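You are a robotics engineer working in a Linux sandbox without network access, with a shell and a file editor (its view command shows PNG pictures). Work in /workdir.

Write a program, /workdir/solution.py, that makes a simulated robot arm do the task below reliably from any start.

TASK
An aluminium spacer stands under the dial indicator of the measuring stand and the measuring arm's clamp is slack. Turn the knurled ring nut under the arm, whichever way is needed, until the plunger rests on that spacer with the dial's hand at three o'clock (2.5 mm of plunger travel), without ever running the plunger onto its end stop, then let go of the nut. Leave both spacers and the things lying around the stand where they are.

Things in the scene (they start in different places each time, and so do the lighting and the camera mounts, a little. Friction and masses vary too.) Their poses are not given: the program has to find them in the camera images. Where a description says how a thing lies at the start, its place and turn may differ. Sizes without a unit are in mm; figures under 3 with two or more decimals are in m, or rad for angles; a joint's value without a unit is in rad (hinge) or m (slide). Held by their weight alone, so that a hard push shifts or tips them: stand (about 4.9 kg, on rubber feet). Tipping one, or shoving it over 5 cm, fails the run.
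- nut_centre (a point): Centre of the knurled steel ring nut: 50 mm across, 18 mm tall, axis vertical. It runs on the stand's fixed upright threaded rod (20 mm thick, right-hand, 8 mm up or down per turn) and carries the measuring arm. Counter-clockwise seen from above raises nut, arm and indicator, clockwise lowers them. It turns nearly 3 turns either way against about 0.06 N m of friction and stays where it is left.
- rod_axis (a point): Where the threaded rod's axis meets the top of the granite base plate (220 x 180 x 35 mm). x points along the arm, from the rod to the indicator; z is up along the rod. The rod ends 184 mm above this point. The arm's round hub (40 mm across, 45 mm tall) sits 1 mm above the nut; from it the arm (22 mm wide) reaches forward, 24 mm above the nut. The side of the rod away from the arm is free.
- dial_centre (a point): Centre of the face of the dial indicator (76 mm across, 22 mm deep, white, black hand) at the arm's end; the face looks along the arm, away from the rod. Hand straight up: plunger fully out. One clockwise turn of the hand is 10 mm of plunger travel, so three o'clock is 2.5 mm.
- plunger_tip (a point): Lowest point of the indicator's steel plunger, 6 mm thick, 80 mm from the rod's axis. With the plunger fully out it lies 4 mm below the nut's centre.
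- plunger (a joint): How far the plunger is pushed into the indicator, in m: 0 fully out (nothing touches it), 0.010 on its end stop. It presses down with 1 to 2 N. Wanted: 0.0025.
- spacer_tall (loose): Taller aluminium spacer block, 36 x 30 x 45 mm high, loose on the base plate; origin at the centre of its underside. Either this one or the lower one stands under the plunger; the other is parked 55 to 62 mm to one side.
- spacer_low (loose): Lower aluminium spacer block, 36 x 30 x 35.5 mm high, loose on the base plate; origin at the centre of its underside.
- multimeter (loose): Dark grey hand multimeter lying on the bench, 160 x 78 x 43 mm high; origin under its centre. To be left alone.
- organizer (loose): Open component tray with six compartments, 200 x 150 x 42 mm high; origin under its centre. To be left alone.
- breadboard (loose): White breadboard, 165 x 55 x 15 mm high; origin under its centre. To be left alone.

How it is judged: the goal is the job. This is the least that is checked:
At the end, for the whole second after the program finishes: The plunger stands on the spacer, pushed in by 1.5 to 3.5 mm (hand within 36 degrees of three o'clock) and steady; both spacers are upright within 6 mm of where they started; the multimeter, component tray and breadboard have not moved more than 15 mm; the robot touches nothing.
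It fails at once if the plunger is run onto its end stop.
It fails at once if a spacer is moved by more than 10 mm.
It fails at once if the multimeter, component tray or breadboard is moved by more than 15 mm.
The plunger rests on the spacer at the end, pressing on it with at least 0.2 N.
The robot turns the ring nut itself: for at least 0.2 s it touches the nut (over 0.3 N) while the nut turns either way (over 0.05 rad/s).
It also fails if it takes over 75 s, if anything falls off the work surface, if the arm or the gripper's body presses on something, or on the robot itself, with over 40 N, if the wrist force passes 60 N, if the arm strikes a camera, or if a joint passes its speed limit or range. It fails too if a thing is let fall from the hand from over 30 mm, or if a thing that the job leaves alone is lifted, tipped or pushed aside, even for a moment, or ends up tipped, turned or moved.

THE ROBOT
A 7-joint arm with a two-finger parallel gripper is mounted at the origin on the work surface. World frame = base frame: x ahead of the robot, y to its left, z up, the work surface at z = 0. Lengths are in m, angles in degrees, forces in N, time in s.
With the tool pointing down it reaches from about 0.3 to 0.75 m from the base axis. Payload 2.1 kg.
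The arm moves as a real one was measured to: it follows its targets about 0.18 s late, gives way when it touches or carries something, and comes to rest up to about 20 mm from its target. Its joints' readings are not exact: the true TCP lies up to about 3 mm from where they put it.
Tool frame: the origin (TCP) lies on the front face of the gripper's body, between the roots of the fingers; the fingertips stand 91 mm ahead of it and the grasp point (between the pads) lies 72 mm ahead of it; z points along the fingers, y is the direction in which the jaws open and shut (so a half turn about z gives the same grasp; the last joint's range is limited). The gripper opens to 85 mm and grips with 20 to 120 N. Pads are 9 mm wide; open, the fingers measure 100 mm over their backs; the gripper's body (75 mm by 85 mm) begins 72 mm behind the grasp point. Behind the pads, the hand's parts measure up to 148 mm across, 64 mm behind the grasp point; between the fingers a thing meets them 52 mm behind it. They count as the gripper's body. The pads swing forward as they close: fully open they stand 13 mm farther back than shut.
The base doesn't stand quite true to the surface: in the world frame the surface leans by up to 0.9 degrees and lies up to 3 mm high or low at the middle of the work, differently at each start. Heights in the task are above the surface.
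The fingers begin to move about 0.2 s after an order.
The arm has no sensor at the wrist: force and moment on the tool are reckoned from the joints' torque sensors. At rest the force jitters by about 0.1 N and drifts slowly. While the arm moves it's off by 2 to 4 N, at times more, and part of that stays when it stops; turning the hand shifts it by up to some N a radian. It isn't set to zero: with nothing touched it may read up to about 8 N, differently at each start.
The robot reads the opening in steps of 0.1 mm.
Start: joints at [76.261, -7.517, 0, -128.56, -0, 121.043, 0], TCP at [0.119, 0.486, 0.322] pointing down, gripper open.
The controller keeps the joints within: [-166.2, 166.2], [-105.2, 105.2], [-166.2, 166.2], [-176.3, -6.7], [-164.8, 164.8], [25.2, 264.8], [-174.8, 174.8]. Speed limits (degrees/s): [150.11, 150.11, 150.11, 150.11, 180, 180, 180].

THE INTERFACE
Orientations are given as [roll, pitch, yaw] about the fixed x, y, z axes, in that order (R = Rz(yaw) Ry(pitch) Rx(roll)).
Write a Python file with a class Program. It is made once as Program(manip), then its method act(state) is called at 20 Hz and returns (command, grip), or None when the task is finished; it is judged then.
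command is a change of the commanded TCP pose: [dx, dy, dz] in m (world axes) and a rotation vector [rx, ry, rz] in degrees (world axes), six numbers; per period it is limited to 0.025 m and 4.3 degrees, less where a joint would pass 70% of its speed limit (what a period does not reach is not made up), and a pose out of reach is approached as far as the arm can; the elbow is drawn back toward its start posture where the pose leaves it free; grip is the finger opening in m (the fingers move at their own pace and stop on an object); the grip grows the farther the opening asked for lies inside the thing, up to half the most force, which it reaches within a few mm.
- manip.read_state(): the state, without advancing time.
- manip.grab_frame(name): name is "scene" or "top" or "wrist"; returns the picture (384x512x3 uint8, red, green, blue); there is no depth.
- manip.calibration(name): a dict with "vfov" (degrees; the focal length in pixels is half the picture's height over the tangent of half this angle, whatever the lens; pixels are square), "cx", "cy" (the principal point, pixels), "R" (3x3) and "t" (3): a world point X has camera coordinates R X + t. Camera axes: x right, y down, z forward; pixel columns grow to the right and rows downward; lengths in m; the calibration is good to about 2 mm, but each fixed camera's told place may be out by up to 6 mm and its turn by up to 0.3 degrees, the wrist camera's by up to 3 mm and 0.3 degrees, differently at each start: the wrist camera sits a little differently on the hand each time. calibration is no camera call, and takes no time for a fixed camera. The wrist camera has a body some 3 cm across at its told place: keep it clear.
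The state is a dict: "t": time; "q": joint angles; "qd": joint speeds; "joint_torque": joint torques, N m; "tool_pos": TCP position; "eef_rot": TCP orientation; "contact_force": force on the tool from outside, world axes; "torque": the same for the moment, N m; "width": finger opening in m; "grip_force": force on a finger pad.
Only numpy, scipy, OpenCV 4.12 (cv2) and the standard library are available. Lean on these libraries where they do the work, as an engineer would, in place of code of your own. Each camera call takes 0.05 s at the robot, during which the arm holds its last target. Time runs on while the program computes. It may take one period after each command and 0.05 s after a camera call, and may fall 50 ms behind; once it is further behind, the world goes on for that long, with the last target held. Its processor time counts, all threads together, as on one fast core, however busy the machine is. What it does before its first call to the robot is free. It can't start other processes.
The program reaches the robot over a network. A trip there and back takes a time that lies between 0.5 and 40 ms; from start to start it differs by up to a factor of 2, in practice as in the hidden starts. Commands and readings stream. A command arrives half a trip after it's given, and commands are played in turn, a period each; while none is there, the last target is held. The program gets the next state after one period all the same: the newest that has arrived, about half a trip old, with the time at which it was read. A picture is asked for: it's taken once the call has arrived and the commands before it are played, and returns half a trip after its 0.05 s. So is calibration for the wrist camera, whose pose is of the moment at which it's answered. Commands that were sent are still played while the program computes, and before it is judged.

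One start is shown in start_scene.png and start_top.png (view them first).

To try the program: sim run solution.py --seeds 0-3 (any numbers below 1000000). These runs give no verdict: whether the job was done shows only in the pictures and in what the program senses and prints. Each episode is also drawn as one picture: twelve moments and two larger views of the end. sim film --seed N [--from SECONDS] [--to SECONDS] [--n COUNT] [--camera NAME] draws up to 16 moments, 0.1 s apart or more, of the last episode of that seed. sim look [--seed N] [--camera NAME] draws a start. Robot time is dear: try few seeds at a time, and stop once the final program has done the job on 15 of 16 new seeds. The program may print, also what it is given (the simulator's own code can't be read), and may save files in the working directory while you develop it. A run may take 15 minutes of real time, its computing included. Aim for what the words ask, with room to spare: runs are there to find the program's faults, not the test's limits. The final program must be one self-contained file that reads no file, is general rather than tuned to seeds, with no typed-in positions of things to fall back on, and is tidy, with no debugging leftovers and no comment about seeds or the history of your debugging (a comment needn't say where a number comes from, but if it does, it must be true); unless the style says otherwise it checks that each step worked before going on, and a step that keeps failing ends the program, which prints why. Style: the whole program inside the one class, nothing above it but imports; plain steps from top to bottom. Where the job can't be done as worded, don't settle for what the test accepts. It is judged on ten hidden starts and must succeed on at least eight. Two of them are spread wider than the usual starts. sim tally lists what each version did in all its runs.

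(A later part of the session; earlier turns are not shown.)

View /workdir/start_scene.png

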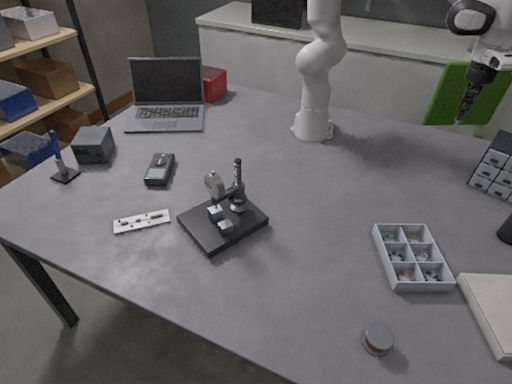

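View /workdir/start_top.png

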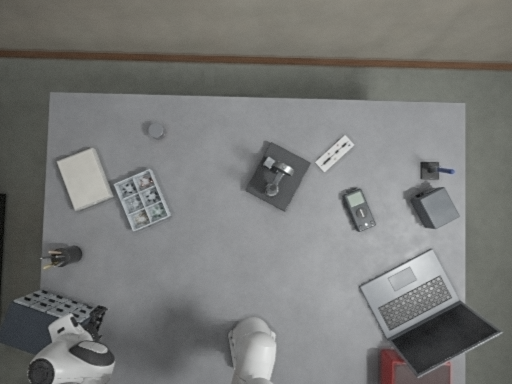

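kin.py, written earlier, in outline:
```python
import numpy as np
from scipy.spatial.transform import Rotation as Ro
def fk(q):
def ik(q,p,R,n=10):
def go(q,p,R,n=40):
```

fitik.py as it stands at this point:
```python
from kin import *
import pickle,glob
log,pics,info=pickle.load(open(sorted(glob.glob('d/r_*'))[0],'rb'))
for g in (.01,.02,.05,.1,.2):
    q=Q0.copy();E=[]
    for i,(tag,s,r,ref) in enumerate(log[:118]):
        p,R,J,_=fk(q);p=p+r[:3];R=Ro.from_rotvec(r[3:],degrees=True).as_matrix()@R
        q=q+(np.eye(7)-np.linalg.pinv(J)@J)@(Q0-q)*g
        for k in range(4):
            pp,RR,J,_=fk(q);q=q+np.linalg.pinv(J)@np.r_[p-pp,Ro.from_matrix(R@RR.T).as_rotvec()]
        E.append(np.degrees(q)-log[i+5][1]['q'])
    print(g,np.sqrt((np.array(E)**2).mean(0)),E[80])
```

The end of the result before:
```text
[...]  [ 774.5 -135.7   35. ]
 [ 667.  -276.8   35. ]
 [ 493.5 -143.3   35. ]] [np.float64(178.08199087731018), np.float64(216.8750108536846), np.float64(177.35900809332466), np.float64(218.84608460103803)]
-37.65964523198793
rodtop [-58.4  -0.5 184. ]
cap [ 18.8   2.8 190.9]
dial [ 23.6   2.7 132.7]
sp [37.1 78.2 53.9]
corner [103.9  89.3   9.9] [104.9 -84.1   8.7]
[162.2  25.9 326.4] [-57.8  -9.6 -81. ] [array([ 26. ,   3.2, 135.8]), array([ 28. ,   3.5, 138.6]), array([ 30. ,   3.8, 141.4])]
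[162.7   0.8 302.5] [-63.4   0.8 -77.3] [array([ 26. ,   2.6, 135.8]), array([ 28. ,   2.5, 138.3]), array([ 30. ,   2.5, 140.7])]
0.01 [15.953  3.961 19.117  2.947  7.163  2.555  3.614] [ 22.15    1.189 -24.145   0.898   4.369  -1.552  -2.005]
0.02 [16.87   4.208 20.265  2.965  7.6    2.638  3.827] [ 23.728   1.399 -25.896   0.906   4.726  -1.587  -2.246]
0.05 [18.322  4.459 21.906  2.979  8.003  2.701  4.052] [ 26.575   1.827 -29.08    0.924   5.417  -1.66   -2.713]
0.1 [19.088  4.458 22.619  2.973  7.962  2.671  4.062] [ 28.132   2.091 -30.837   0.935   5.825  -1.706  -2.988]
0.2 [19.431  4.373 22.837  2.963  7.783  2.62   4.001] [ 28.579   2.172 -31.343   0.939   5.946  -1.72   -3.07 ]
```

```bash
cd /workdir; cat > fitik.py <<'E'
from kin import *
import pickle,glob
log,pics,info=pickle.load(open(sorted(glob.glob('d/r_*'))[0],'rb'))
for W in ([0,0,1,0,0,0,0],[0,1,1,1,1,1,0],[0,0,1,0,1,0,0],[0,1,1,1,0,0,0]):
  for g in (.01,.02,.03,.05,.1):
    q=Q0.copy();E=[]
    for i,(tag,s,r,ref) in enumerate(log[:118]):
        p,R,J,_=fk(q);p=p+r[:3];R=Ro.from_rotvec(r[3:],degrees=True).as_matrix()@R
        q=q+(np.eye(7)-np.linalg.pinv(J)@J)@((Q0-q)*W)*g
        for k in range(4):
            pp,RR,J,_=fk(q);q=q+np.linalg.pinv(J)@np.r_[p-pp,Ro.from_matrix(R@RR.T).as_rotvec()]
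        E.append(np.degrees(q)-log[i+5][1]['q'])
    print(W,g,np.sqrt((np.array(E)**2).mean(0)),np.array(E)[20::20,2])
E
python3 fitik.py
```

```text
[0, 0, 1, 0, 0, 0, 0] 0.01 [ 9.465  2.526 10.99   2.819  3.825  2.016  2.099] [ -0.799  -5.38  -11.388 -14.191 -16.181]
[0, 0, 1, 0, 0, 0, 0] 0.02 [5.465 2.11  6.24  2.774 2.219 1.849 1.543] [-0.498 -3.726 -7.5   -8.128 -8.49 ]
[0, 0, 1, 0, 0, 0, 0] 0.03 [2.501 1.946 2.787 2.752 1.265 1.769 1.39 ] [-0.207 -2.199 -4.188 -3.41  -3.054]
[0, 0, 1, 0, 0, 0, 0] 0.05 [2.257 1.858 2.381 2.732 0.947 1.696 1.521] [0.344 0.508 1.042 3.153 3.539]
[0, 0, 1, 0, 0, 0, 0] 0.1 [7.209 1.872 7.661 2.718 1.872 1.638 1.874] [ 1.565  5.605  8.764 10.615  9.244]
[0, 1, 1, 1, 1, 1, 0] 0.01 [ 8.721  2.429 10.109  2.808  3.48   1.972  1.942] [ -0.686  -4.745 -10.584 -13.223 -15.041]
[0, 1, 1, 1, 1, 1, 0] 0.02 [4.362 2.049 5.01  2.764 1.835 1.81  1.406] [-0.279 -2.587 -6.201 -6.728 -7.022]
[0, 1, 1, 1, 1, 1, 0] 0.03 [1.289 1.922 1.521 2.743 1.019 1.736 1.326] [ 0.11  -0.664 -2.607 -1.868 -1.602]
[0, 1, 1, 1, 1, 1, 0] 0.05 [3.321 1.87  3.552 2.726 1.182 1.671 1.538] [0.836 2.579 2.791 4.579 4.638]
[0, 1, 1, 1, 1, 1, 0] 0.1 [8.225 1.898 8.645 2.715 2.172 1.62  1.932] [ 2.388  8.095 10.063 11.375  9.608]
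[0, 0, 1, 0, 1, 0, 0] 0.01 [ 9.082  2.481 10.55   2.814  3.665  1.995  2.02 ] [ -0.73   -5.022 -10.929 -13.687 -15.631]
[0, 0, 1, 0, 1, 0, 0] 0.02 [4.878 2.081 5.602 2.769 2.033 1.83  1.464] [-0.364 -3.077 -6.749 -7.387 -7.77 ]
[0, 0, 1, 0, 1, 0, 0] 0.03 [1.811 1.935 2.08  2.747 1.129 1.751 1.339] [-0.014 -1.315 -3.263 -2.584 -2.334]
[0, 0, 1, 0, 1, 0, 0] 0.05 [2.792 1.867 2.97  2.729 1.047 1.682 1.51 ] [0.646 1.723 2.087 3.931 4.087]
[0, 0, 1, 0, 1, 0, 0] 0.1 [7.787 1.889 8.21  2.716 2.024 1.627 1.889] [ 2.075  7.126  9.574 11.04   9.414]
[0, 1, 1, 1, 0, 0, 0] 0.01 [ 9.167  2.479 10.622  2.814  3.665  1.996  2.031] [ -0.761  -5.16  -11.119 -13.811 -15.681]
[0, 1, 1, 1, 0, 0, 0] 0.02 [5.029 2.078 5.733 2.769 2.038 1.831 1.486] [-0.424 -3.329 -7.062 -7.575 -7.839]
[0, 1, 1, 1, 0, 0, 0] 0.03 [2.03  1.93  2.267 2.748 1.136 1.754 1.367] [-0.1   -1.661 -3.651 -2.796 -2.402]
[0, 1, 1, 1, 0, 0, 0] 0.05 [2.656 1.86  2.849 2.729 1.043 1.685 1.535] [0.511 1.242 1.643 3.728 4.048]
[0, 1, 1, 1, 0, 0, 0] 0.1 [7.589 1.881 8.047 2.717 2.002 1.63  1.902] [ 1.848  6.501  9.218 10.923  9.437]
```

```bash
cd /workdir; cat > base.txt <<'E'
import numpy as np, cv2, pickle, time
from scipy.spatial.transform import Rotation
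class Program:
    def __init__(self,manip):
        self.manip=manip; self.steps=self.run(); self.grip=.085; self.log=[]; self.pics=[]; self.tag=''
    def act(self,state):
        self.state=state
        self.pos=np.array(state['tool_pos']); self.rot=Rotation.from_euler('xyz',state['eef_rot'],degrees=True)
        r=next(self.steps,None)
        if r is None:
            pickle.dump((self.log,self.pics,self.info),open('d/r_%d.pkl'%(time.time()*1000),'wb'));return None
        self.log.append((self.tag,state,r,(self.ref[-1][:3],self.turn(self.ref[-1]))))
        return r,self.grip
    def snap(self,n='wrist'):
        c=self.manip.calibration(n); im=self.manip.grab_frame(n); self.pics.append((self.tag,n,im,c,self.state)); return im,c
    def project(self,c,X):
        P=X@c['R'].T+c['t'];f=192/np.tan(np.radians(c['vfov'])/2)
        return P[...,:2]/P[...,2:]*f+[c['cx'],c['cy']]
    def find(self,img,c):
        s=.004
        xs=np.arange(.25,.95,s);ys=np.arange(-.42,.42,s)
        X=np.stack(np.broadcast_arrays(xs[:,None],ys[None],.035),-1)
        uv=self.project(c,X).astype(np.float32)
        g=np.log(cv2.remap(cv2.cvtColor(img,cv2.COLOR_RGB2GRAY),uv[...,0],uv[...,1],cv2.INTER_LINEAR).astype(np.float32)+8)
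        k=np.arange(-41,42)*s;best=[]
        for a in np.radians(np.arange(-110,70,3)):
            u=k[:,None]*np.cos(a)+k[None]*np.sin(a);v=-k[:,None]*np.sin(a)+k[None]*np.cos(a)
            d=np.maximum(abs(u)-.11,abs(v)-.09)
            i=(d<0)&(d>-.012);ou=(d>0)&(d<.012)
            r=cv2.filter2D(g,-1,(ou/ou.sum()-i/i.sum()).astype(np.float32))
            j=np.unravel_index(r.argmax(),r.shape);best.append((r[j],xs[j[0]],ys[j[1]],a))
        return max(best)
    def turn(self,p): return Rotation.from_euler('xyz',p[3:],degrees=True)
    def step(self,p,gain=.1):
        p0=self.ref[-1]; pl=self.ref[-5]
        self.ref.append(p)
        return np.r_[p[:3]-p0[:3]+gain*(pl[:3]-self.pos),(self.turn(p)*self.turn(p0).inv()).as_rotvec(degrees=True)+gain*(self.turn(pl)*self.rot.inv()).as_rotvec(degrees=True)]
    def follow(self,f,T,gain=.1):
        n=max(int(T*20),2)
        for i in range(1,n+1):
            yield self.step(f(.5-.5*np.cos(np.pi*i/n)),gain)
    def move(self,p,v=.25,w=48):
        p0=self.ref[-1]
        T=max(np.linalg.norm((p-p0)[:3])/v,np.linalg.norm((p-p0)[3:])/w,.5)
        yield from self.follow(lambda s:p0+(p-p0)*s,T)
    def hold(self,T,gain=.1):
        for i in range(int(T*20)): yield self.step(self.ref[-1],gain)
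    def dial_pose(self,dial,A):
        cam=np.array([-.0798,.0151,-.0809])
        beta=np.degrees(np.arctan2(dial[1],dial[0]))
        spin=max(0,A+180-beta-145)
        for e in range(50,73,2):
            los=Rotation.from_euler('xyz',[180,e-90,A+180],degrees=True)
            R=los*Rotation.from_euler('z',spin,degrees=True)*Rotation.from_euler('xy',[-3,-21],degrees=True)
            p=dial-los.apply([0,0,.29])-R.apply(cam)
            z=R.apply([0,0,1]);w=p-.208*z-[0,0,.333];u=w-z*(w@z)
            if np.linalg.norm(w-.088*u/np.linalg.norm(u))<.68: break
        self.e=e
        return np.r_[p,(R.as_euler('xyz',degrees=True)+[0,180,120])%360-[0,180,120]]
    def grasp(self,nut,az,back=0):
        p=np.r_[0,0,0,180,-52,az]
        p[:3]=nut-self.turn(p).apply([0,0,.075+back]);return p
E
cp base.txt p2.py; cat >> p2.py <<'E'
    def run(self):
        self.ref=[np.r_[self.pos,self.state['eef_rot']%[360,1e9,360]*[1,0,1]]]*6
        self.snap('scene')
        sc,x,y,a=self.find(*self.snap('top'))
        ex=np.array([np.cos(a),np.sin(a),0]);rod=np.array([x,y,.035])-.06*ex;A=np.degrees(a);Z=np.array([0,0,1.])
        self.info=(rod,a);print(sc,rod,A)
        dial=rod+.091*ex+.14*Z
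        B=self.dial_pose(dial,A)
        self.tag='over'
        yield from self.move(np.r_[rod[:2]+.02*ex[:2],.42,180,10,B[5]]);yield from self.hold(.5);self.snap()
        self.tag='dial'
        yield from self.move(B);yield from self.hold(.5);self.snap()
        beta=np.degrees(np.arctan2(rod[1],rod[0]))
        lo,hi=max(A-60,beta-50),min(A+60,beta+45)
        nut=rod+.045*Z
        self.tag='back'
        mid=np.clip(A,lo,hi)
        p=self.grasp(nut,hi,.13);p[2]=.37;p[4]=-35
        yield from self.move(p)
        yield from self.move(self.grasp(nut,hi,.06));yield from self.hold(1);self.snap()
        for a0,a1 in ((hi,mid),(mid,lo),(lo,hi)):
            self.tag='sweep%d'%a1
            yield from self.follow(lambda s:self.grasp(nut,a0+(a1-a0)*s,.06),abs(a1-a0)/35);yield from self.hold(1);self.snap()
E
cat > mock.py <<'E'
from kin import *
import sys,importlib,builtins
P=importlib.import_module(sys.argv[1]).Program
def sim(rod,A,W,g):
    class M(P):
        def snap(s,n=''):return None,None
        def find(s,*a):return 1,rod[0]+.06*np.cos(np.radians(A)),rod[1]+.06*np.sin(np.radians(A)),np.radians(A)
    m=M(None);q=Q0.copy();H=[q]*5;T=[];worst=0
    while 1:
        p,R,_,_=fk(H[-5]);m.state=dict(t=len(T)/20,eef_rot=Ro.from_matrix(R).as_euler('xyz',degrees=True));m.pos=p;m.rot=Ro.from_matrix(R)
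        r=next(m.steps,None)
        if r is None:break
        p,R,J,_=fk(q);p=p+r[:3];R=Ro.from_rotvec(r[3:],degrees=True).as_matrix()@R;q0=q
        q=q+(np.eye(7)-np.linalg.pinv(J)@J)@((Q0-q)*W)*g
        for k in range(3):
            pp,RR,J,_=fk(q);q=np.clip(q+J.T@np.linalg.solve(J@J.T+1e-4*np.eye(6),np.r_[p-pp,Ro.from_matrix(R@RR.T).as_rotvec()]),LO,HI)
        H.append(q);T.append(m.tag)
    H=np.degrees(H);v=abs(np.diff(H,axis=0))*20/[150,150,150,150,180,180,180]
    print(rod,A,'e',m.e,'T',len(T)/20,'min',H.min(0).round(),'max',H.max(0).round(),'v %.2f'%v.max(),v.max(0).argmax()+1,T[v.max(1).argmax()-4])
sys.modules[sys.argv[1]].print=lambda *a:0
for rod in ((.47,0),(.5,-.13),(.55,.12),(.6,-.1),(.65,0)):
    for A in (20,-25,-65):
        sim(rod,A,[0,1,1,1,1,1,0],.035);sim(rod,A,[0,0,1,0,0,0,0],.04)
E
python3 mock.py p2
```

```text
(0.47, 0) 20 e 50 T 16.15 min [-106.  -82.  -40. -176.  -25.   81. -175.] max [ 76.  33. 118. -71. 165. 197.   0.] v 1.02 3 sweep-40
(0.47, 0) 20 e 50 T 16.15 min [-104.  -53.  -42. -174.  -27.   81. -175.] max [ 76.  34. 109. -71. 165. 196.   0.] v 1.05 3 sweep-40
(0.47, 0) -25 e 50 T 15.95 min [ -94.  -85.  -43. -176.  -25.   82. -175.] max [ 76.  31. 132. -73. 165. 213.   0.] v 1.13 7 back
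(0.47, 0) -25 e 50 T 15.95 min [ -92.  -54.  -44. -174.  -27.   81. -175.] max [ 76.  33. 114. -73. 165. 207.   0.] v 1.12 7 back
(0.47, 0) -65 e 50 T 14.1 min [ -14.  -74.  -41. -176.  -23.   98. -145.] max [  76.   27.   23. -104.  104.  247.   13.] v 1.01 6 back
(0.47, 0) -65 e 50 T 14.1 min [ -15.  -75.  -48. -176.  -25.   98. -146.] max [  76.   27.   29. -104.  102.  246.   10.] v 1.23 6 back
(0.5, -0.13) 20 e 52 T 15.9 min [-131.  -62.  -44. -167.  -27.   81. -175.] max [ 76.  36. 103. -69. 165. 178.   0.] v 0.81 3 sweep-40
(0.5, -0.13) 20 e 52 T 15.9 min [-130.  -48.  -53. -164.  -30.   81. -175.] max [ 76.  37. 100. -69. 165. 177.   0.] v 0.78 3 sweep-40
(0.5, -0.13) -25 e 58 T 16.85 min [-130.  -83.  -43. -169.  -26.   87. -175.] max [ 76.  34. 131. -68. 165. 211.   0.] v 0.95 4 dial
(0.5, -0.13) -25 e 58 T 16.85 min [-128.  -54.  -51. -166.  -29.   86. -175.] max [ 76.  36. 116. -68. 165. 208.   0.] v 1.29 3 sweep-64
(0.5, -0.13) -65 e 50 T 15.5 min [ -29.  -55. -128. -176.  -26.   88. -155.] max [153.  28.   9. -80.  82. 265.   0.] v 2.44 3 back
(0.5, -0.13) -65 e 50 T 15.5 min [ -29.  -66. -120. -176.  -29.   86. -157.] max [146.  30.  10. -79.  77. 265.   0.] v 2.78 3 back
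(0.55, 0.12) 20 e 64 T 16.3 min [ -18.  -23.  -72. -165.  -94.   89. -175.] max [ 95.  51.   1. -66. 165. 239.  25.] v 2.08 1 sweep-37
(0.55, 0.12) 20 e 64 T 16.3 min [   2.  -23.  -88. -160.  -14.   75. -175.] max [118.  71.   2. -66. 165. 210.   0.] v 1.99 1 sweep-37
(0.55, 0.12) -25 e 58 T 15.3 min [ -10.  -38.  -75. -165.  -53.   90. -175.] max [103.  51.   0. -68. 165. 236.  11.] v 1.76 7 back
(0.55, 0.12) -25 e 58 T 15.3 min [   0.  -38.  -86. -161.  -14.   90. -175.] max [119.  82.   0. -68. 165. 211.   0.] v 1.64 5 back
(0.55, 0.12) -65 e 50 T 13.25 min [ -85.  -58.  -28. -169.  -23.   99. -133.] max [ 76.  18. 113. -94.  28. 222.  96.] v 1.72 3 back
(0.55, 0.12) -65 e 50 T 13.25 min [ -86.  -70.  -29. -169.  -34.  100. -133.] max [ 76.  18. 114. -94.  28. 227.  97.] v 1.77 3 back
(0.6, -0.1) 20 e 68 T 16.1 min [ -19.  -27.  -84. -152.  -19.   90. -175.] max [ 92.  75.   0. -69. 165. 186.   0.] v 1.09 1 sweep-40
(0.6, -0.1) 20 e 68 T 16.1 min [ -19.  -27.  -83. -149.  -20.   90. -175.] max [ 83.  52.   0. -69. 165. 187.   0.] v 1.09 1 sweep-40
(0.6, -0.1) -25 e 70 T 16.95 min [ -40.  -27.  -73. -158.  -97.   96. -175.] max [ 78.  52.   1. -67. 165. 233.  33.] v 0.76 5 sweep-25
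(0.6, -0.1) -25 e 70 T 16.95 min [ -19.  -27.  -85. -151.  -20.   85. -175.] max [ 88.  64.   0. -67. 165. 213.   0.] v 0.76 5 sweep-25
(0.6, -0.1) -65 e 58 T 15.25 min [ -21.  -57. -127. -163.  -18.   92. -144.] max [156.  34.  11. -68.  76. 265.   0.] v 4.03 3 back
(0.6, -0.1) -65 e 58 T 15.25 min [ -21.  -78. -121. -163.  -19.   92. -144.] max [150.  34.  11. -67.  67. 265.   0.] v 3.43 3 back
(0.65, 0) 20 e 72 T 16.45 min [ -26.  -18.  -61. -150.  -99.   89. -175.] max [ 76.  51.   4. -55. 165. 233.  41.] v 0.95 1 sweep-40
(0.65, 0) 20 e 72 T 16.45 min [ -12.  -18.  -78. -142.  -13.   89. -175.] max [ 86.  55.   1. -55. 165. 202.   0.] v 0.98 1 sweep-40
(0.65, 0) -25 e 72 T 16.45 min [ -37.  -19.  -65. -150.  -85.   96. -175.] max [ 84.  56.   9. -59. 165. 232.  29.] v 0.82 1 sweep-25
(0.65, 0) -25 e 72 T 16.45 min [  -7.  -19.  -81. -143.  -13.   96. -175.] max [ 90.  61.   0. -59. 165. 217.   0.] v 0.81 5 sweep-25
(0.65, 0) -65 e 60 T 14.5 min [-128.  -57.  -32. -156.  -29.   95. -133.] max [ 76.  35. 127. -65.  25. 231.  88.] v 5.42 1 back
(0.65, 0) -65 e 60 T 14.5 min [-127.  -79.  -32. -156.  -37.   95. -133.] max [ 76.  35. 126. -65.  25. 244.  96.] v 5.40 1 back
```

```bash
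cd /workdir; python3 - <<'E'
s=open('base.txt').read()
s=s.replace("def turn(self,p): return Rotation.from_euler('xyz',p[3:],degrees=True)","def turn(self,p): return Rotation.from_euler('z',p[3],degrees=True)*Rotation.from_euler('YXZ',[-p[4],180+p[5],p[6]],degrees=True)")
i=s.index("    def dial_pose")
s=s[:i]+'''    def dial_pose(self,dial,A):
        cam=np.array([-.0798,.0151,-.0809])
        beta=np.degrees(np.arctan2(dial[1],dial[0]))
        spin=max(0,A+180-beta-125)
        for e in range(52,73,2):
            los=Rotation.from_euler('xyz',[180,e-90,A+180],degrees=True)
            R=los*Rotation.from_euler('z',spin,degrees=True)*Rotation.from_euler('xy',[-3,-21],degrees=True)
            p=dial-los.apply([0,0,.29])-R.apply(cam)
            z=R.apply([0,0,1]);w=p-.208*z-[0,0,.333];u=w-z*(w@z)
            if np.linalg.norm(w-.088*u/np.linalg.norm(u))<.69: break
        self.e=e
        return np.r_[p,beta,(Rotation.from_euler('xz',[180,beta],degrees=True).inv()*R).as_euler('YXZ',degrees=True)]
    def grasp(self,nut,az,back=0):
        p=np.r_[0,0,0,az,52,0,0.]
        p[:3]=nut-self.turn(p).apply([0,0,.075+back]);return p
'''
open('base.txt','w').write(s)
E
cp base.txt p2.py; cat >> p2.py <<'E'
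    def run(self):
        self.ref=[np.r_[self.pos,self.state['eef_rot'][2],0,0,0]]*6
        self.snap('scene')
        sc,x,y,a=self.find(*self.snap('top'))
        ex=np.array([np.cos(a),np.sin(a),0]);rod=np.array([x,y,.035])-.06*ex;A=np.degrees(a);Z=np.array([0,0,1.])
        self.info=(rod,a);print(sc,rod,A)
        dial=rod+.091*ex+.14*Z
        B=self.dial_pose(dial,A)
        beta=np.degrees(np.arctan2(rod[1],rod[0]))
        self.tag='over'
        yield from self.move(np.r_[rod[:2],.40,beta,0,0,-90]);yield from self.hold(.5);self.snap()
        self.tag='dial'
        yield from self.move(B);yield from self.hold(.5);self.snap()
        lo,hi=max(A-60,beta-50),min(A+60,beta+45)
        nut=rod+.045*Z
        self.tag='back'
        mid=np.clip(A,lo,hi)
        yield from self.move(np.r_[rod[:2]*(1-.09/np.hypot(*rod[:2])),.35,beta,25,0,-25])
        self.tag='down'
        yield from self.move(self.grasp(nut,beta,.06));yield from self.hold(1);self.snap()
        for a0,a1 in ((beta,lo),(lo,hi)):
            self.tag='sweep%d'%a1
            yield from self.follow(lambda s:self.grasp(nut,a0+(a1-a0)*s,.06),abs(a1-a0)/35);yield from self.hold(1);self.snap()
E
cat >> mock.py <<'E'
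E
sed -i 's/^    H=np.degrees(H);/    if len(sys.argv)>2:\n        for i in range(0,len(T),8):print(T[i],np.degrees(H[i+5]).round())\n    H=np.degrees(H);/; s/^for rod in/if len(sys.argv)>2:\n    a=eval(sys.argv[2]);sim(a[:2],a[2],[0,1,1,1,1,1,0],.035);sys.exit()\nfor rod in/' mock.py
python3 mock.py p2;python3 mock.py p2 .6,-.1,-25
```

```text
(0.47, 0) 20 e 52 T 14.05 min [ -38.  -45.  -34. -176.  -95.   77. -124.] max [ 76.  36.  16. -67.  88. 247.  12.] v 1.20 6 down
(0.47, 0) 20 e 52 T 14.05 min [ -30.  -45.  -37. -176.  -93.   77. -124.] max [ 76.  36.  20. -67.  86. 247.  12.] v 1.20 6 down
(0.47, 0) -25 e 52 T 14.25 min [ -36.  -45.  -34. -176.  -79.   80. -135.] max [ 76.  32.   8. -70. 103. 248.  13.] v 1.21 6 down
(0.47, 0) -25 e 52 T 14.25 min [ -26.  -45.  -37. -176.  -78.   79. -136.] max [ 76.  33.  13. -70. 101. 247.   9.] v 1.20 6 down
(0.47, 0) -65 e 52 T 12.85 min [  -7.  -45.  -40. -176.  -15.  101. -143.] max [  76.   27.    8. -106.  104.  247.   13.] v 1.25 6 down
(0.47, 0) -65 e 52 T 12.85 min [  -7.  -45.  -44. -176.  -16.  101. -144.] max [  76.   27.    9. -106.  102.  247.   10.] v 1.27 6 down
(0.5, -0.13) 20 e 54 T 13.8 min [ -52.  -38.  -40. -175.  -95.   80. -120.] max [ 76.  39.  15. -64.  58. 241.  19.] v 1.17 6 down
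(0.5, -0.13) 20 e 54 T 13.8 min [ -45.  -39.  -46. -175.  -93.   79. -121.] max [ 76.  39.  17. -64.  58. 241.  18.] v 1.17 6 down
(0.5, -0.13) -25 e 60 T 14.9 min [ -51.  -38.  -40. -175.  -95.   83. -130.] max [ 76.  36.   7. -64. 103. 241.  19.] v 1.16 6 down
(0.5, -0.13) -25 e 60 T 14.9 min [ -43.  -39.  -46. -175.  -92.   83. -131.] max [ 76.  36.  12. -64. 100. 241.  18.] v 1.16 6 down
(0.5, -0.13) -65 e 52 T 13.85 min [ -19.  -38.  -40. -175.  -25.   88. -141.] max [ 76.  30.   5. -78. 104. 241.   9.] v 1.17 6 down
(0.5, -0.13) -65 e 52 T 13.85 min [ -19.  -39.  -46. -175.  -24.   87. -142.] max [ 76.  30.   6. -78. 101. 241.   6.] v 1.17 6 down
(0.55, 0.12) 20 e 66 T 14.25 min [ -22.  -25.  -31. -167.  -96.   87. -124.] max [ 76.  38.   7. -60. 103. 235.  26.] v 1.03 6 down
(0.55, 0.12) 20 e 66 T 14.25 min [ -16.  -25.  -30. -167.  -94.   87. -123.] max [ 76.  37.   9. -60. 101. 238.  25.] v 1.03 6 down
(0.55, 0.12) -25 e 60 T 13.55 min [ -14.  -25.  -31. -167.  -52.   86. -133.] max [ 76.  35.   2. -63. 104. 235.   8.] v 1.03 6 down
(0.55, 0.12) -25 e 60 T 13.55 min [  -6.  -25.  -30. -167.  -52.   86. -133.] max [ 76.  35.   5. -63. 102. 236.   7.] v 1.03 6 down
(0.55, 0.12) -65 e 52 T 11.95 min [   6.  -25.  -31. -167.   -7.  101. -132.] max [ 76.  34.   7. -96. 105. 235.   6.] v 1.40 3 down
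(0.55, 0.12) -65 e 52 T 11.95 min [   6.  -25.  -30. -167.   -7.  102. -132.] max [ 76.  34.   7. -96. 103. 235.   7.] v 1.49 3 down
(0.6, -0.1) 20 e 70 T 13.9 min [ -41.  -29.  -39. -159.  -98.   93. -120.] max [ 76.  38.  13. -62.  70. 233.  33.] v 1.68 3 down
(0.6, -0.1) 20 e 70 T 13.9 min [ -39.  -29.  -40. -159.  -97.   93. -119.] max [ 76.  38.  10. -62.  70. 232.  33.] v 1.25 3 down
(0.6, -0.1) -25 e 72 T 14.8 min [ -42.  -29.  -39. -159.  -97.   94. -126.] max [ 76.  39.   5. -62. 104. 234.  33.] v 0.94 6 down
(0.6, -0.1) -25 e 72 T 14.8 min [ -37.  -29.  -40. -159.  -95.   94. -126.] max [ 76.  39.   6. -62. 103. 236.  32.] v 0.94 6 down
(0.6, -0.1) -65 e 58 T 13.65 min [ -16.  -29.  -39. -159.  -13.   90. -136.] max [ 76.  39.   3. -64. 106. 234.   5.] v 0.94 6 down
(0.6, -0.1) -65 e 58 T 13.65 min [ -13.  -29.  -40. -159.  -13.   90. -137.] max [ 76.  39.   3. -64. 104. 235.   3.] v 0.94 6 down
(0.65, 0) 20 e 72 T 14.25 min [ -29.  -20.  -33. -151. -100.   79. -125.] max [ 76.  58.   0. -25.  97. 231.  41.] v 1.10 4 dial
(0.65, 0) 20 e 72 T 14.25 min [  -2.  -20.  -33. -137.  -10.   25. -124.] max [166. 105.  90.  -7. 135. 154. 175.] v 9.81 1 back
(0.65, 0) -25 e 72 T 14.35 min [ -38.  -20.  -33. -151.  -85.   86. -127.] max [ 76.  49.  11. -39. 109. 235.  29.] v 0.89 6 down
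(0.65, 0) -25 e 72 T 14.35 min [ -28.  -20.  -33. -151.  -83.   86. -127.] max [ 76.  50.   1. -39. 107. 234.  29.] v 0.89 6 down
(0.65, 0) -65 e 58 T 13.05 min [ -11.  -20.  -33. -151.   -8.   92. -133.] max [ 76.  44.   4. -61. 108. 236.   1.] v 0.89 6 down
(0.65, 0) -65 e 58 T 13.05 min [  -8.  -20.  -33. -151.   -8.   92. -133.] max [ 76.  44.   2. -61. 107. 235.   0.] v 0.89 6 down
over [  76.   -8.   -0. -129.   -0.  121.   -0.]
over [  74.  -12.   -2. -133.   -1.  121.   -4.]
over [  69.  -21.   -8. -139.   -3.  119.  -13.]
over [  60.  -28.  -16. -143.   -8.  115.  -29.]
over [  50.  -26.  -26. -137.  -12.  113.  -48.]
over [  42.  -14.  -35. -124.   -9.  112.  -69.]
over [  34.    1.  -39. -108.    0.  109.  -86.]
over [ 24.  10. -36. -98.   6. 106. -94.]
over [ 19.  10. -30. -97.   5. 106. -93.]
dial [ 14.  11. -26. -95.   4. 105. -96.]
dial [   6.   29.  -19.  -72.    1.   98. -119.]
dial [   2.   36.  -15.  -62.   -2.   94. -126.]
back [   1.   36.  -13.  -62.   -4.   94. -125.]
back [   2.   28.  -12.  -75.   -4.  103. -114.]
back [  4.  14. -13. -97.  -5. 117. -89.]
back [   4.    1.  -13. -118.   -6.  133.  -60.]
back [   1.  -10.  -10. -134.   -6.  144.  -35.]
back [  -2.  -16.   -8. -141.   -4.  150.  -23.]
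down [  -5.  -13.   -5. -150.   -4.  169.  -16.]
down [ -14.   17.    5. -158.    1.  226.   -3.]
down [ -13.   20.    4. -158.    1.  230.   -2.]
down [ -13.   20.    4. -158.    1.  230.   -2.]
sweep-59 [ -12.   20.    3. -158.    2.  230.   -1.]
sweep-59 [   3.   21.    3. -154.   33.  228.   -5.]
sweep-59 [  21.   30.   -1. -132.   81.  227.  -23.]
sweep-59 [  22.   38.    1. -112.  104.  234.  -37.]
sweep-59 [  21.   39.    1. -111.  104.  234.  -38.]
sweep-59 [  21.   39.    1. -111.  104.  234.  -38.]
sweep35 [  21.   39.    1. -112.  104.  234.  -37.]
sweep35 [  23.   33.   -1. -123.   93.  228.  -30.]
sweep35 [  23.   25.   -7. -145.   58.  224.   -9.]
sweep35 [   5.   20.  -10. -157.    6.  229.    4.]
sweep35 [ -19.   23.  -10. -151.  -42.  229.   10.]
sweep35 [ -34.   29.   -5. -133.  -78.  229.   23.]
sweep35 [ -38.   35.   -3. -121.  -95.  231.   32.]
sweep35 [ -40.   35.   -1. -120.  -96.  231.   33.]
sweep35 [ -41.   35.    0. -120.  -97.  230.   33.]
(0.6, -0.1) -25 e 72 T 14.8 min [ -42.  -29.  -39. -159.  -97.   94. -126.] max [ 76.  39.   5. -62. 104. 234.  33.] v 0.94 6 down
```

```bash
cd /workdir; for s in $(seq 12 39); do sim look --seed $s --camera top >/dev/null; done; cat > dist.py <<'E'
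import numpy as np,cv2,pickle,glob
from p2 import Program
o=pickle.load(open(glob.glob('d/s_*')[0],'rb'));ref,c=o['top'];P=Program(None)
sift=cv2.SIFT_create(contrastThreshold=.02);k0,d0=sift.detectAndCompute(ref,None)
for i in range(8,48):
    im=cv2.imread(f'pics/look_{i}.png')[...,::-1].copy();k,d=sift.detectAndCompute(im,None)
    m=[a for a,b in cv2.BFMatcher().knnMatch(d,d0,2) if a.distance<.75*b.distance]
    H,inl=cv2.estimateAffinePartial2D(np.float32([k[a.queryIdx].pt for a in m]),np.float32([k0[a.trainIdx].pt for a in m]),ransacReprojThreshold=2)
    sc,x,y,a=P.find(cv2.warpAffine(im,H,(512,384),borderMode=cv2.BORDER_REPLICATE),c);r=np.array([x,y])-.06*np.array([np.cos(a),np.sin(a)]);b=np.degrees(np.arctan2(r[1],r[0]))
    print(i-8,inl.sum(),'%.2f'%sc,r.round(3),'r %.3f beta %.0f psi %.0f rel %.0f'%(np.hypot(*r),b,np.degrees(a),np.degrees(a)-b))
E
python3 dist.py
```

```text
0 420 0.26 [ 0.593 -0.098] r 0.601 beta -9 psi -35 rel -26
1 23 0.16 [0.597 0.184] r 0.625 beta 17 psi -89 rel -106
2 16 0.26 [0.623 0.067] r 0.626 beta 6 psi -23 rel -29
3 22 0.27 [0.595 0.087] r 0.601 beta 8 psi -23 rel -31
4 9 0.25 [ 0.643 -0.024] r 0.644 beta -2 psi -32 rel -30
5 54 0.19 [0.519 0.092] r 0.527 beta 10 psi -32 rel -42
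6 12 0.27 [0.618 0.052] r 0.620 beta 5 psi 4 rel -1
7 19 0.27 [0.572 0.022] r 0.573 beta 2 psi -56 rel -58
8 7 0.27 [ 0.302 -0.155] r 0.340 beta -27 psi 7 rel 34
9 57 0.26 [ 0.573 -0.109] r 0.583 beta -11 psi -41 rel -30
10 24 0.23 [0.587 0.051] r 0.589 beta 5 psi -23 rel -28
11 13 0.29 [ 0.511 -0.068] r 0.516 beta -8 psi -32 rel -24
12 8 0.23 [ 0.25  -0.017] r 0.251 beta -4 psi 1 rel 5
13 31 0.27 [ 0.593 -0.01 ] r 0.593 beta -1 psi -17 rel -16
14 11 0.32 [ 0.398 -0.045] r 0.401 beta -6 psi 1 rel 7
15 16 0.16 [ 0.462 -0.378] r 0.597 beta -39 psi -2 rel 37
16 7 0.32 [ 0.345 -0.028] r 0.346 beta -5 psi 19 rel 24
17 50 0.23 [ 0.584 -0.01 ] r 0.584 beta -1 psi -26 rel -25
18 21 0.27 [0.545 0.106] r 0.555 beta 11 psi -17 rel -28
19 18 0.23 [0.502 0.041] r 0.503 beta 5 psi -29 rel -34
20 10 0.30 [ 0.532 -0.018] r 0.532 beta -2 psi -26 rel -24
21 10 0.18 [0.55  0.105] r 0.559 beta 11 psi -29 rel -40
22 12 0.22 [ 0.474 -0.163] r 0.501 beta -19 psi -5 rel 14
23 13 0.30 [ 0.567 -0.03 ] r 0.568 beta -3 psi -50 rel -47
24 19 0.22 [ 0.603 -0.053] r 0.605 beta -5 psi -11 rel -6
25 12 0.00 [ 0.191 -0.412] r 0.454 beta -65 psi -8 rel 57
26 12 0.19 [ 0.594 -0.135] r 0.609 beta -13 psi -20 rel -7
27 9 0.18 [0.435 0.181] r 0.471 beta 23 psi -38 rel -61
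28 13 0.18 [0.556 0.102] r 0.566 beta 10 psi -56 rel -66
29 18 0.29 [0.589 0.112] r 0.600 beta 11 psi -47 rel -58
30 10 0.22 [0.55  0.017] r 0.550 beta 2 psi -29 rel -31
31 16 0.27 [ 0.555 -0.139] r 0.572 beta -14 psi -38 rel -24
32 30 0.32 [ 0.59  -0.071] r 0.594 beta -7 psi -20 rel -13
33 24 0.22 [0.549 0.006] r 0.549 beta 1 psi -35 rel -36
34 18 0.18 [0.533 0.126] r 0.547 beta 13 psi -17 rel -30
35 10 0.14 [0.499 0.044] r 0.501 beta 5 psi -8 rel -13
36 18 0.23 [0.359 0.022] r 0.360 beta 3 psi 10 rel 7
37 43 0.26 [ 0.607 -0.043] r 0.608 beta -4 psi -38 rel -34
38 13 0.21 [ 0.491 -0.145] r 0.512 beta -16 psi -23 rel -7
39 12 0.22 [ 0.55  -0.027] r 0.550 beta -3 psi -20 rel -17
```

```bash
cd /workdir; cat > topd.py <<'E'
import numpy as np,cv2,pickle,glob,time
from p2 import Program
o=pickle.load(open(glob.glob('d/s_*')[0],'rb'));c=o['top'][1];proj=Program(None).project
def find(img,c,centre,half,s):
    k=np.arange(-half,half,s);u,v=np.meshgrid(k,k);best=[]
    g0=np.log(cv2.cvtColor(img,cv2.COLOR_RGB2GRAY).astype(np.float32)+8)
    uv=proj(c,np.stack([centre[0]+u,centre[1]+v,u*0+.035],-1)).astype(np.float32)
    g0=cv2.remap(g0,uv[...,0],uv[...,1],cv2.INTER_LINEAR,borderMode=cv2.BORDER_REPLICATE)
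    m=half/s;nx,ny=round(.11/s),round(.09/s)
    for a in np.arange(-110,70,2):
        g=cv2.warpAffine(g0,cv2.getRotationMatrix2D((m,m),a,1),g0.shape,borderMode=cv2.BORDER_REPLICATE)
        gx=cv2.blur(np.tanh(cv2.Sobel(g,-1,1,0)/.5),(1,2*ny-1));gy=cv2.blur(np.tanh(cv2.Sobel(g,-1,0,1)/.5),(2*nx-1,1))
        S=np.array([np.roll(gx,-nx,1),-np.roll(gx,nx,1),np.roll(gy,-ny,0),-np.roll(gy,ny,0)])
        r=S.mean(0)+S.min(0);j,i=np.unravel_index(r.argmax(),r.shape);A=np.radians(a)
        best.append((r[j,i],centre[0]+k[i]*np.cos(A)-k[j]*np.sin(A),centre[1]+k[i]*np.sin(A)+k[j]*np.cos(A),A))
    b=max(best);print('2nd %.2f'%max(x[0] for x in best if abs(x[3]-b[3])>.3),end=' ')
    return b
out=[]
for i in range(8,48):
    im=cv2.imread(f'pics/look_{i}.png');t=time.time();sc,x,y,a=find(im[...,::-1].copy(),c,(.6,0),.42,.01/3);print(i-8,round(sc,2),round(x,3),round(y,3),np.degrees(a).round(),round(time.time()-t,2))
    u,v=np.meshgrid(np.linspace(-.14,.14,200),np.linspace(.14,-.14,200))
    X=np.stack([x+u*np.cos(a)-v*np.sin(a),y+u*np.sin(a)+v*np.cos(a),u*0+.035],-1);uv=proj(c,X).astype(np.float32)
    w=cv2.remap(im,uv[...,0],uv[...,1],cv2.INTER_CUBIC);cv2.rectangle(w,(21,36),(178,164),(0,0,255));out.append(w)
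cv2.imwrite('m.png',np.vstack([np.hstack(out[i:i+8]) for i in range(0,40,8)]))
E
python3 topd.py
```

View /workdir/m.png

```text
2nd 0.75 0 1.63 0.641 -0.137 -36.0 0.26
2nd 0.66 1 1.11 0.562 0.107 6.0 0.19
2nd 0.78 2 1.56 0.673 0.041 -24.0 0.23
2nd 0.73 3 1.67 0.666 0.018 -28.0 0.24
2nd 0.64 4 1.67 0.679 -0.085 -34.0 0.23
2nd 0.66 5 1.38 0.575 0.055 -32.0 0.23
2nd 0.66 6 1.8 0.668 0.052 2.0 0.18
2nd 0.81 7 1.74 0.602 -0.064 -60.0 0.17
2nd 0.91 8 1.77 0.576 0.018 -30.0 0.16
2nd 0.66 9 1.51 0.615 -0.148 -40.0 0.16
2nd 0.63 10 1.58 0.664 0.03 -24.0 0.16
2nd 0.73 11 1.7 0.563 -0.122 -32.0 0.16
2nd 0.71 12 1.6 0.67 0.157 -42.0 0.16
2nd 0.73 13 1.76 0.653 -0.042 -18.0 0.16
2nd 0.68 14 1.8 0.67 0.034 -24.0 0.17
2nd 0.58 15 1.32 0.647 -0.037 -58.0 0.19
2nd 0.68 16 1.85 0.563 0.073 0.0 0.16
2nd 0.66 17 1.41 0.648 -0.067 -28.0 0.19
2nd 0.69 18 1.77 0.629 0.05 -20.0 0.19
2nd 0.60 19 1.59 0.547 0.013 -28.0 0.22
2nd 0.86 20 1.76 0.618 -0.059 -24.0 0.2
2nd 0.63 21 1.25 0.595 0.084 -30.0 0.18
2nd 0.65 22 1.19 0.616 -0.177 -18.0 0.18
2nd 0.80 23 1.52 0.684 -0.048 -56.0 0.21
2nd 0.67 24 1.38 0.651 -0.096 -12.0 0.19
2nd 0.63 25 1.36 0.688 -0.059 -10.0 0.17
2nd 0.61 26 1.53 0.63 -0.171 -20.0 0.17
2nd 0.69 27 0.75 0.651 0.032 -38.0 0.19
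2nd 0.73 28 1.45 0.575 0.016 -58.0 0.17
2nd 0.98 29 1.6 0.624 0.028 -46.0 0.17
2nd 0.64 30 1.46 0.586 -0.019 -28.0 0.17
2nd 0.68 31 1.65 0.637 -0.185 -38.0 0.17
2nd 0.76 32 1.84 0.663 -0.098 -18.0 0.16
2nd 0.53 33 1.53 0.614 -0.06 -36.0 0.29
2nd 0.59 34 1.6 0.584 0.089 -18.0 0.25
2nd 0.54 35 1.44 0.551 0.037 -8.0 0.19
2nd 0.58 36 1.53 0.52 0.087 0.0 0.19
2nd 0.73 37 1.61 0.636 -0.109 -36.0 0.23
2nd 0.58 38 1.09 0.609 -0.155 -40.0 0.29
2nd 0.66 39 1.6 0.621 -0.05 -20.0 0.29
```

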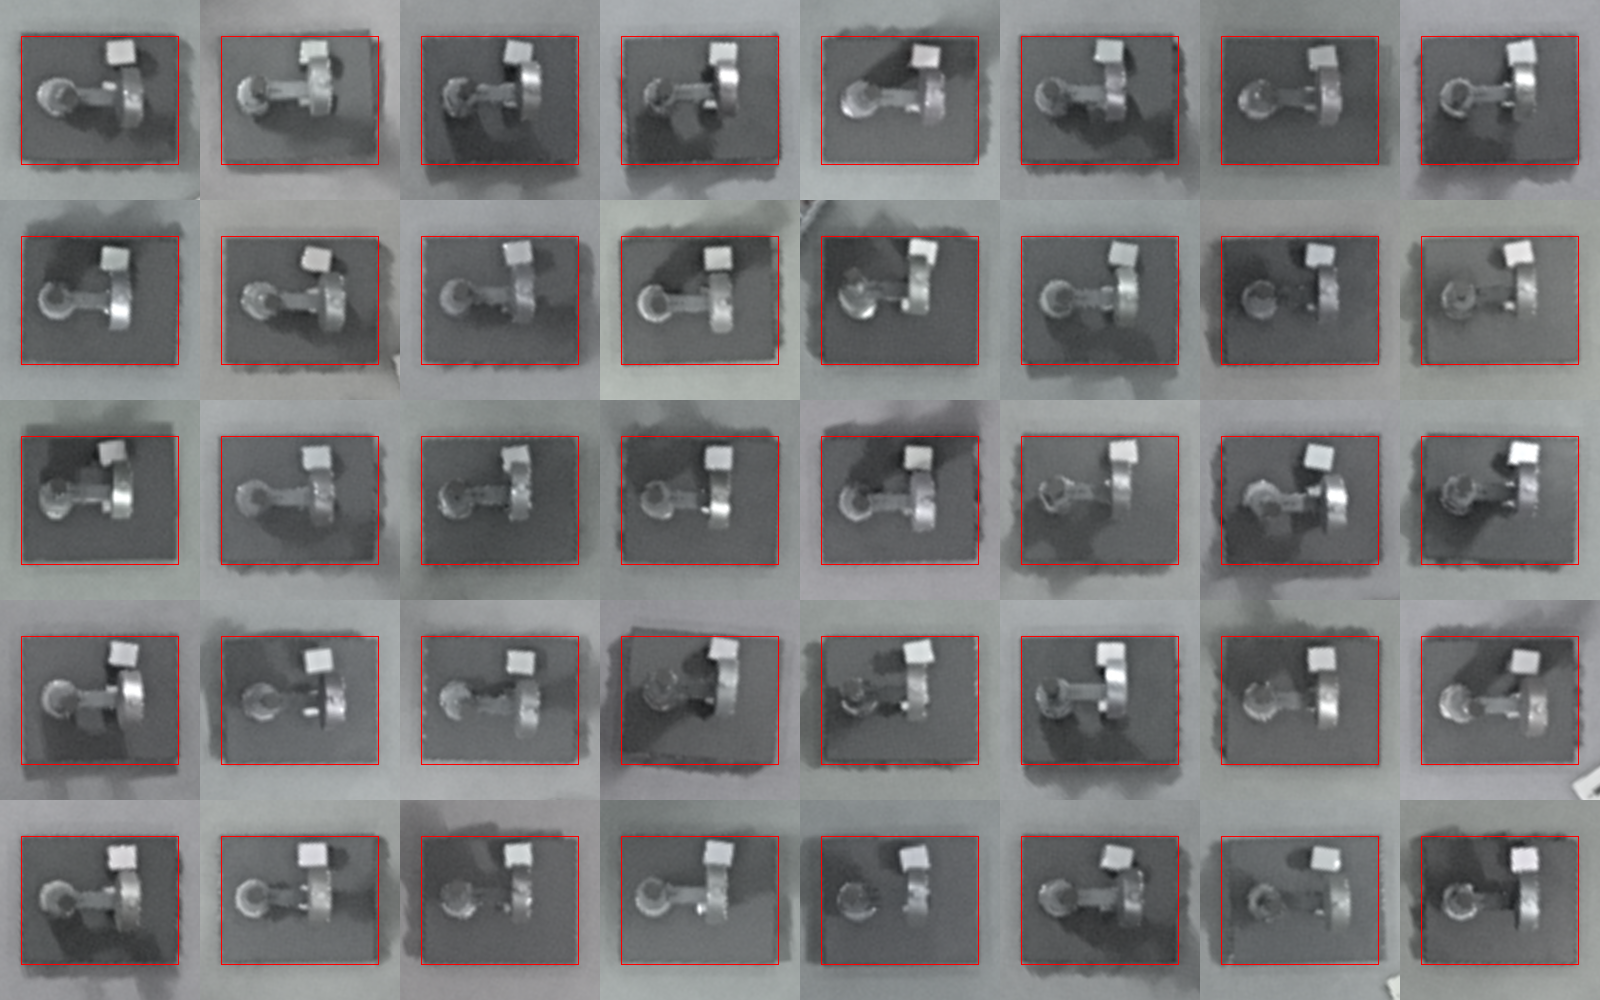

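```bash
cd /workdir; python3 - <<'E'
s=open('p2.py').read()
t=open('topd.py').read()
f=t[t.index('def find'):t.index('out=[]')].replace('find(img','find(self,img').replace('proj(','self.project(').replace(";print('2nd %.2f'%max(x[0] for x in best if abs(x[3]-b[3])>.3),end=' ')",'')
f=''.join('    '+l+'\n' for l in f.splitlines())
s=s[:s.index('    def find')]+f+s[s.index('    def turn'):]
s=s.replace("self.snap('top'))","self.snap('top'),(.6,0),.42,.01/3)").replace("[-3,-21]","[-6,-30]").replace("[0,0,.29]","[0,0,.28]").replace("self.move(self.grasp(nut,beta,.06))","self.move(self.grasp(nut,beta,.06),v=.13)").replace('<.69:','<.685:')
open('p2.py','w').write(s)
E
python3 mock.py p2 | cut -c1-170
```

```text
(0.47, 0) 20 e 52 T 14.9 min [ -38.  -45.  -34. -176.  -95.   92. -121.] max [ 76.  29.  15. -82.  88. 247.  12.] v 0.75 5 sweep45
(0.47, 0) 20 e 52 T 14.9 min [ -30.  -45.  -37. -176.  -93.   92. -122.] max [ 76.  29.  19. -82.  86. 247.  12.] v 0.76 5 sweep45
(0.47, 0) -25 e 52 T 14.8 min [ -36.  -45.  -34. -176.  -79.   96. -134.] max [ 76.  27.  10. -84. 103. 248.  13.] v 0.77 5 sweep35
(0.47, 0) -25 e 52 T 14.8 min [ -26.  -45.  -37. -176.  -78.   96. -135.] max [ 76.  27.  14. -84. 101. 247.   9.] v 0.76 5 sweep35
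(0.47, 0) -65 e 52 T 13.35 min [  -6.  -45.  -40. -176.  -15.  109. -141.] max [  76.   27.    6. -115.  104.  247.   13.] v 0.73 5 sweep-5
(0.47, 0) -65 e 52 T 13.35 min [  -6.  -45.  -43. -176.  -16.  108. -141.] max [  76.   27.    8. -115.  102.  247.   10.] v 0.71 5 sweep-50
(0.5, -0.13) 20 e 52 T 14.7 min [ -52.  -38.  -40. -175.  -95.   91. -119.] max [ 76.  35.  12. -75.  58. 241.  19.] v 0.72 5 sweep-40
(0.5, -0.13) 20 e 52 T 14.7 min [ -45.  -39.  -46. -175.  -93.   91. -119.] max [ 76.  35.  15. -75.  58. 241.  18.] v 0.72 5 sweep-40
(0.5, -0.13) -25 e 54 T 15.6 min [ -51.  -38.  -40. -175.  -95.   89. -132.] max [ 76.  38.   8. -65. 103. 241.  19.] v 0.73 5 sweep30
(0.5, -0.13) -25 e 54 T 15.6 min [ -43.  -39.  -46. -175.  -92.   89. -133.] max [ 76.  38.  12. -65. 100. 241.  18.] v 0.72 5 sweep30
(0.5, -0.13) -65 e 52 T 14.35 min [ -19.  -38.  -40. -175.  -25.  104. -141.] max [ 76.  30.   3. -91. 103. 241.   9.] v 0.74 5 sweep-5
(0.5, -0.13) -65 e 52 T 14.35 min [ -19.  -39.  -46. -175.  -24.  103. -142.] max [ 76.  30.   8. -91. 101. 241.   5.] v 0.71 5 sweep-5
(0.55, 0.12) 20 e 62 T 15.1 min [ -22.  -25.  -31. -167.  -96.   95. -124.] max [ 76.  38.   6. -66. 103. 235.  26.] v 0.71 5 sweep57
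(0.55, 0.12) 20 e 62 T 15.1 min [ -15.  -25.  -30. -167.  -93.   95. -124.] max [ 76.  37.   9. -65. 101. 237.  25.] v 0.71 5 sweep57
(0.55, 0.12) -25 e 54 T 14.2 min [ -14.  -25.  -31. -167.  -52.   93. -135.] max [ 76.  37.   2. -64. 104. 235.   8.] v 0.74 5 sweep35
(0.55, 0.12) -25 e 54 T 14.2 min [  -6.  -25.  -30. -167.  -52.   93. -135.] max [ 76.  37.   6. -64. 101. 236.   7.] v 0.72 5 sweep35
(0.55, 0.12) -65 e 52 T 12.6 min [   8.  -25.  -31. -167.   -7.  108. -130.] max [  76.   34.    5. -104.  104.  235.    5.] v 0.72 5 sweep-5
(0.55, 0.12) -65 e 52 T 12.6 min [   7.  -25.  -30. -167.   -7.  108. -129.] max [  76.   34.    6. -104.  102.  235.    4.] v 0.71 5 sweep-37
(0.6, -0.1) 20 e 66 T 14.85 min [ -41.  -29.  -39. -159.  -98.  101. -119.] max [ 76.  38.  15. -67.  70. 233.  33.] v 1.25 3 down
(0.6, -0.1) 20 e 66 T 14.85 min [ -39.  -29.  -40. -159.  -97.  100. -119.] max [ 76.  38.  10. -66.  70. 232.  33.] v 0.82 3 down
(0.6, -0.1) -25 e 68 T 15.55 min [ -42.  -29.  -39. -159.  -97.  102. -127.] max [ 76.  39.   6. -65. 104. 234.  33.] v 0.73 5 sweep35
(0.6, -0.1) -25 e 68 T 15.55 min [ -37.  -29.  -40. -159.  -95.  102. -127.] max [ 76.  39.   6. -65. 103. 236.  32.] v 0.72 5 sweep35
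(0.6, -0.1) -65 e 52 T 14.25 min [ -17.  -29.  -39. -159.  -13.   98. -138.] max [ 76.  39.   2. -67. 106. 234.   5.] v 0.76 5 sweep-5
(0.6, -0.1) -65 e 52 T 14.25 min [ -14.  -29.  -40. -159.  -13.   98. -139.] max [ 76.  39.   3. -67. 104. 235.   3.] v 0.73 5 sweep-5
(0.65, 0) 20 e 72 T 15.05 min [ -29.  -20.  -33. -151. -100.  102. -120.] max [ 76.  43.   0. -58.  96. 231.  41.] v 0.79 5 sweep-40
(0.65, 0) 20 e 72 T 15.05 min [ -30.  -20.  -33. -151. -100.  102. -120.] max [ 76.  43.   2. -58.  93. 231.  41.] v 0.78 5 sweep-40
(0.65, 0) -25 e 72 T 15.1 min [ -38.  -20.  -33. -151.  -85.  102. -125.] max [ 76.  44.  11. -62. 109. 235.  29.] v 0.80 5 sweep-50
(0.65, 0) -25 e 72 T 15.1 min [ -28.  -20.  -33. -151.  -83.  102. -125.] max [ 76.  44.   1. -62. 107. 234.  29.] v 0.77 5 sweep-50
(0.65, 0) -65 e 52 T 13.7 min [ -12.  -20.  -33. -151.   -8.  101. -135.] max [ 76.  44.   3. -66. 108. 236.   1.] v 0.79 5 sweep-5
(0.65, 0) -65 e 52 T 13.7 min [  -9.  -20.  -33. -151.   -8.  101. -135.] max [ 76.  44.   2. -66. 107. 235.   0.] v 0.79 5 sweep-5
```

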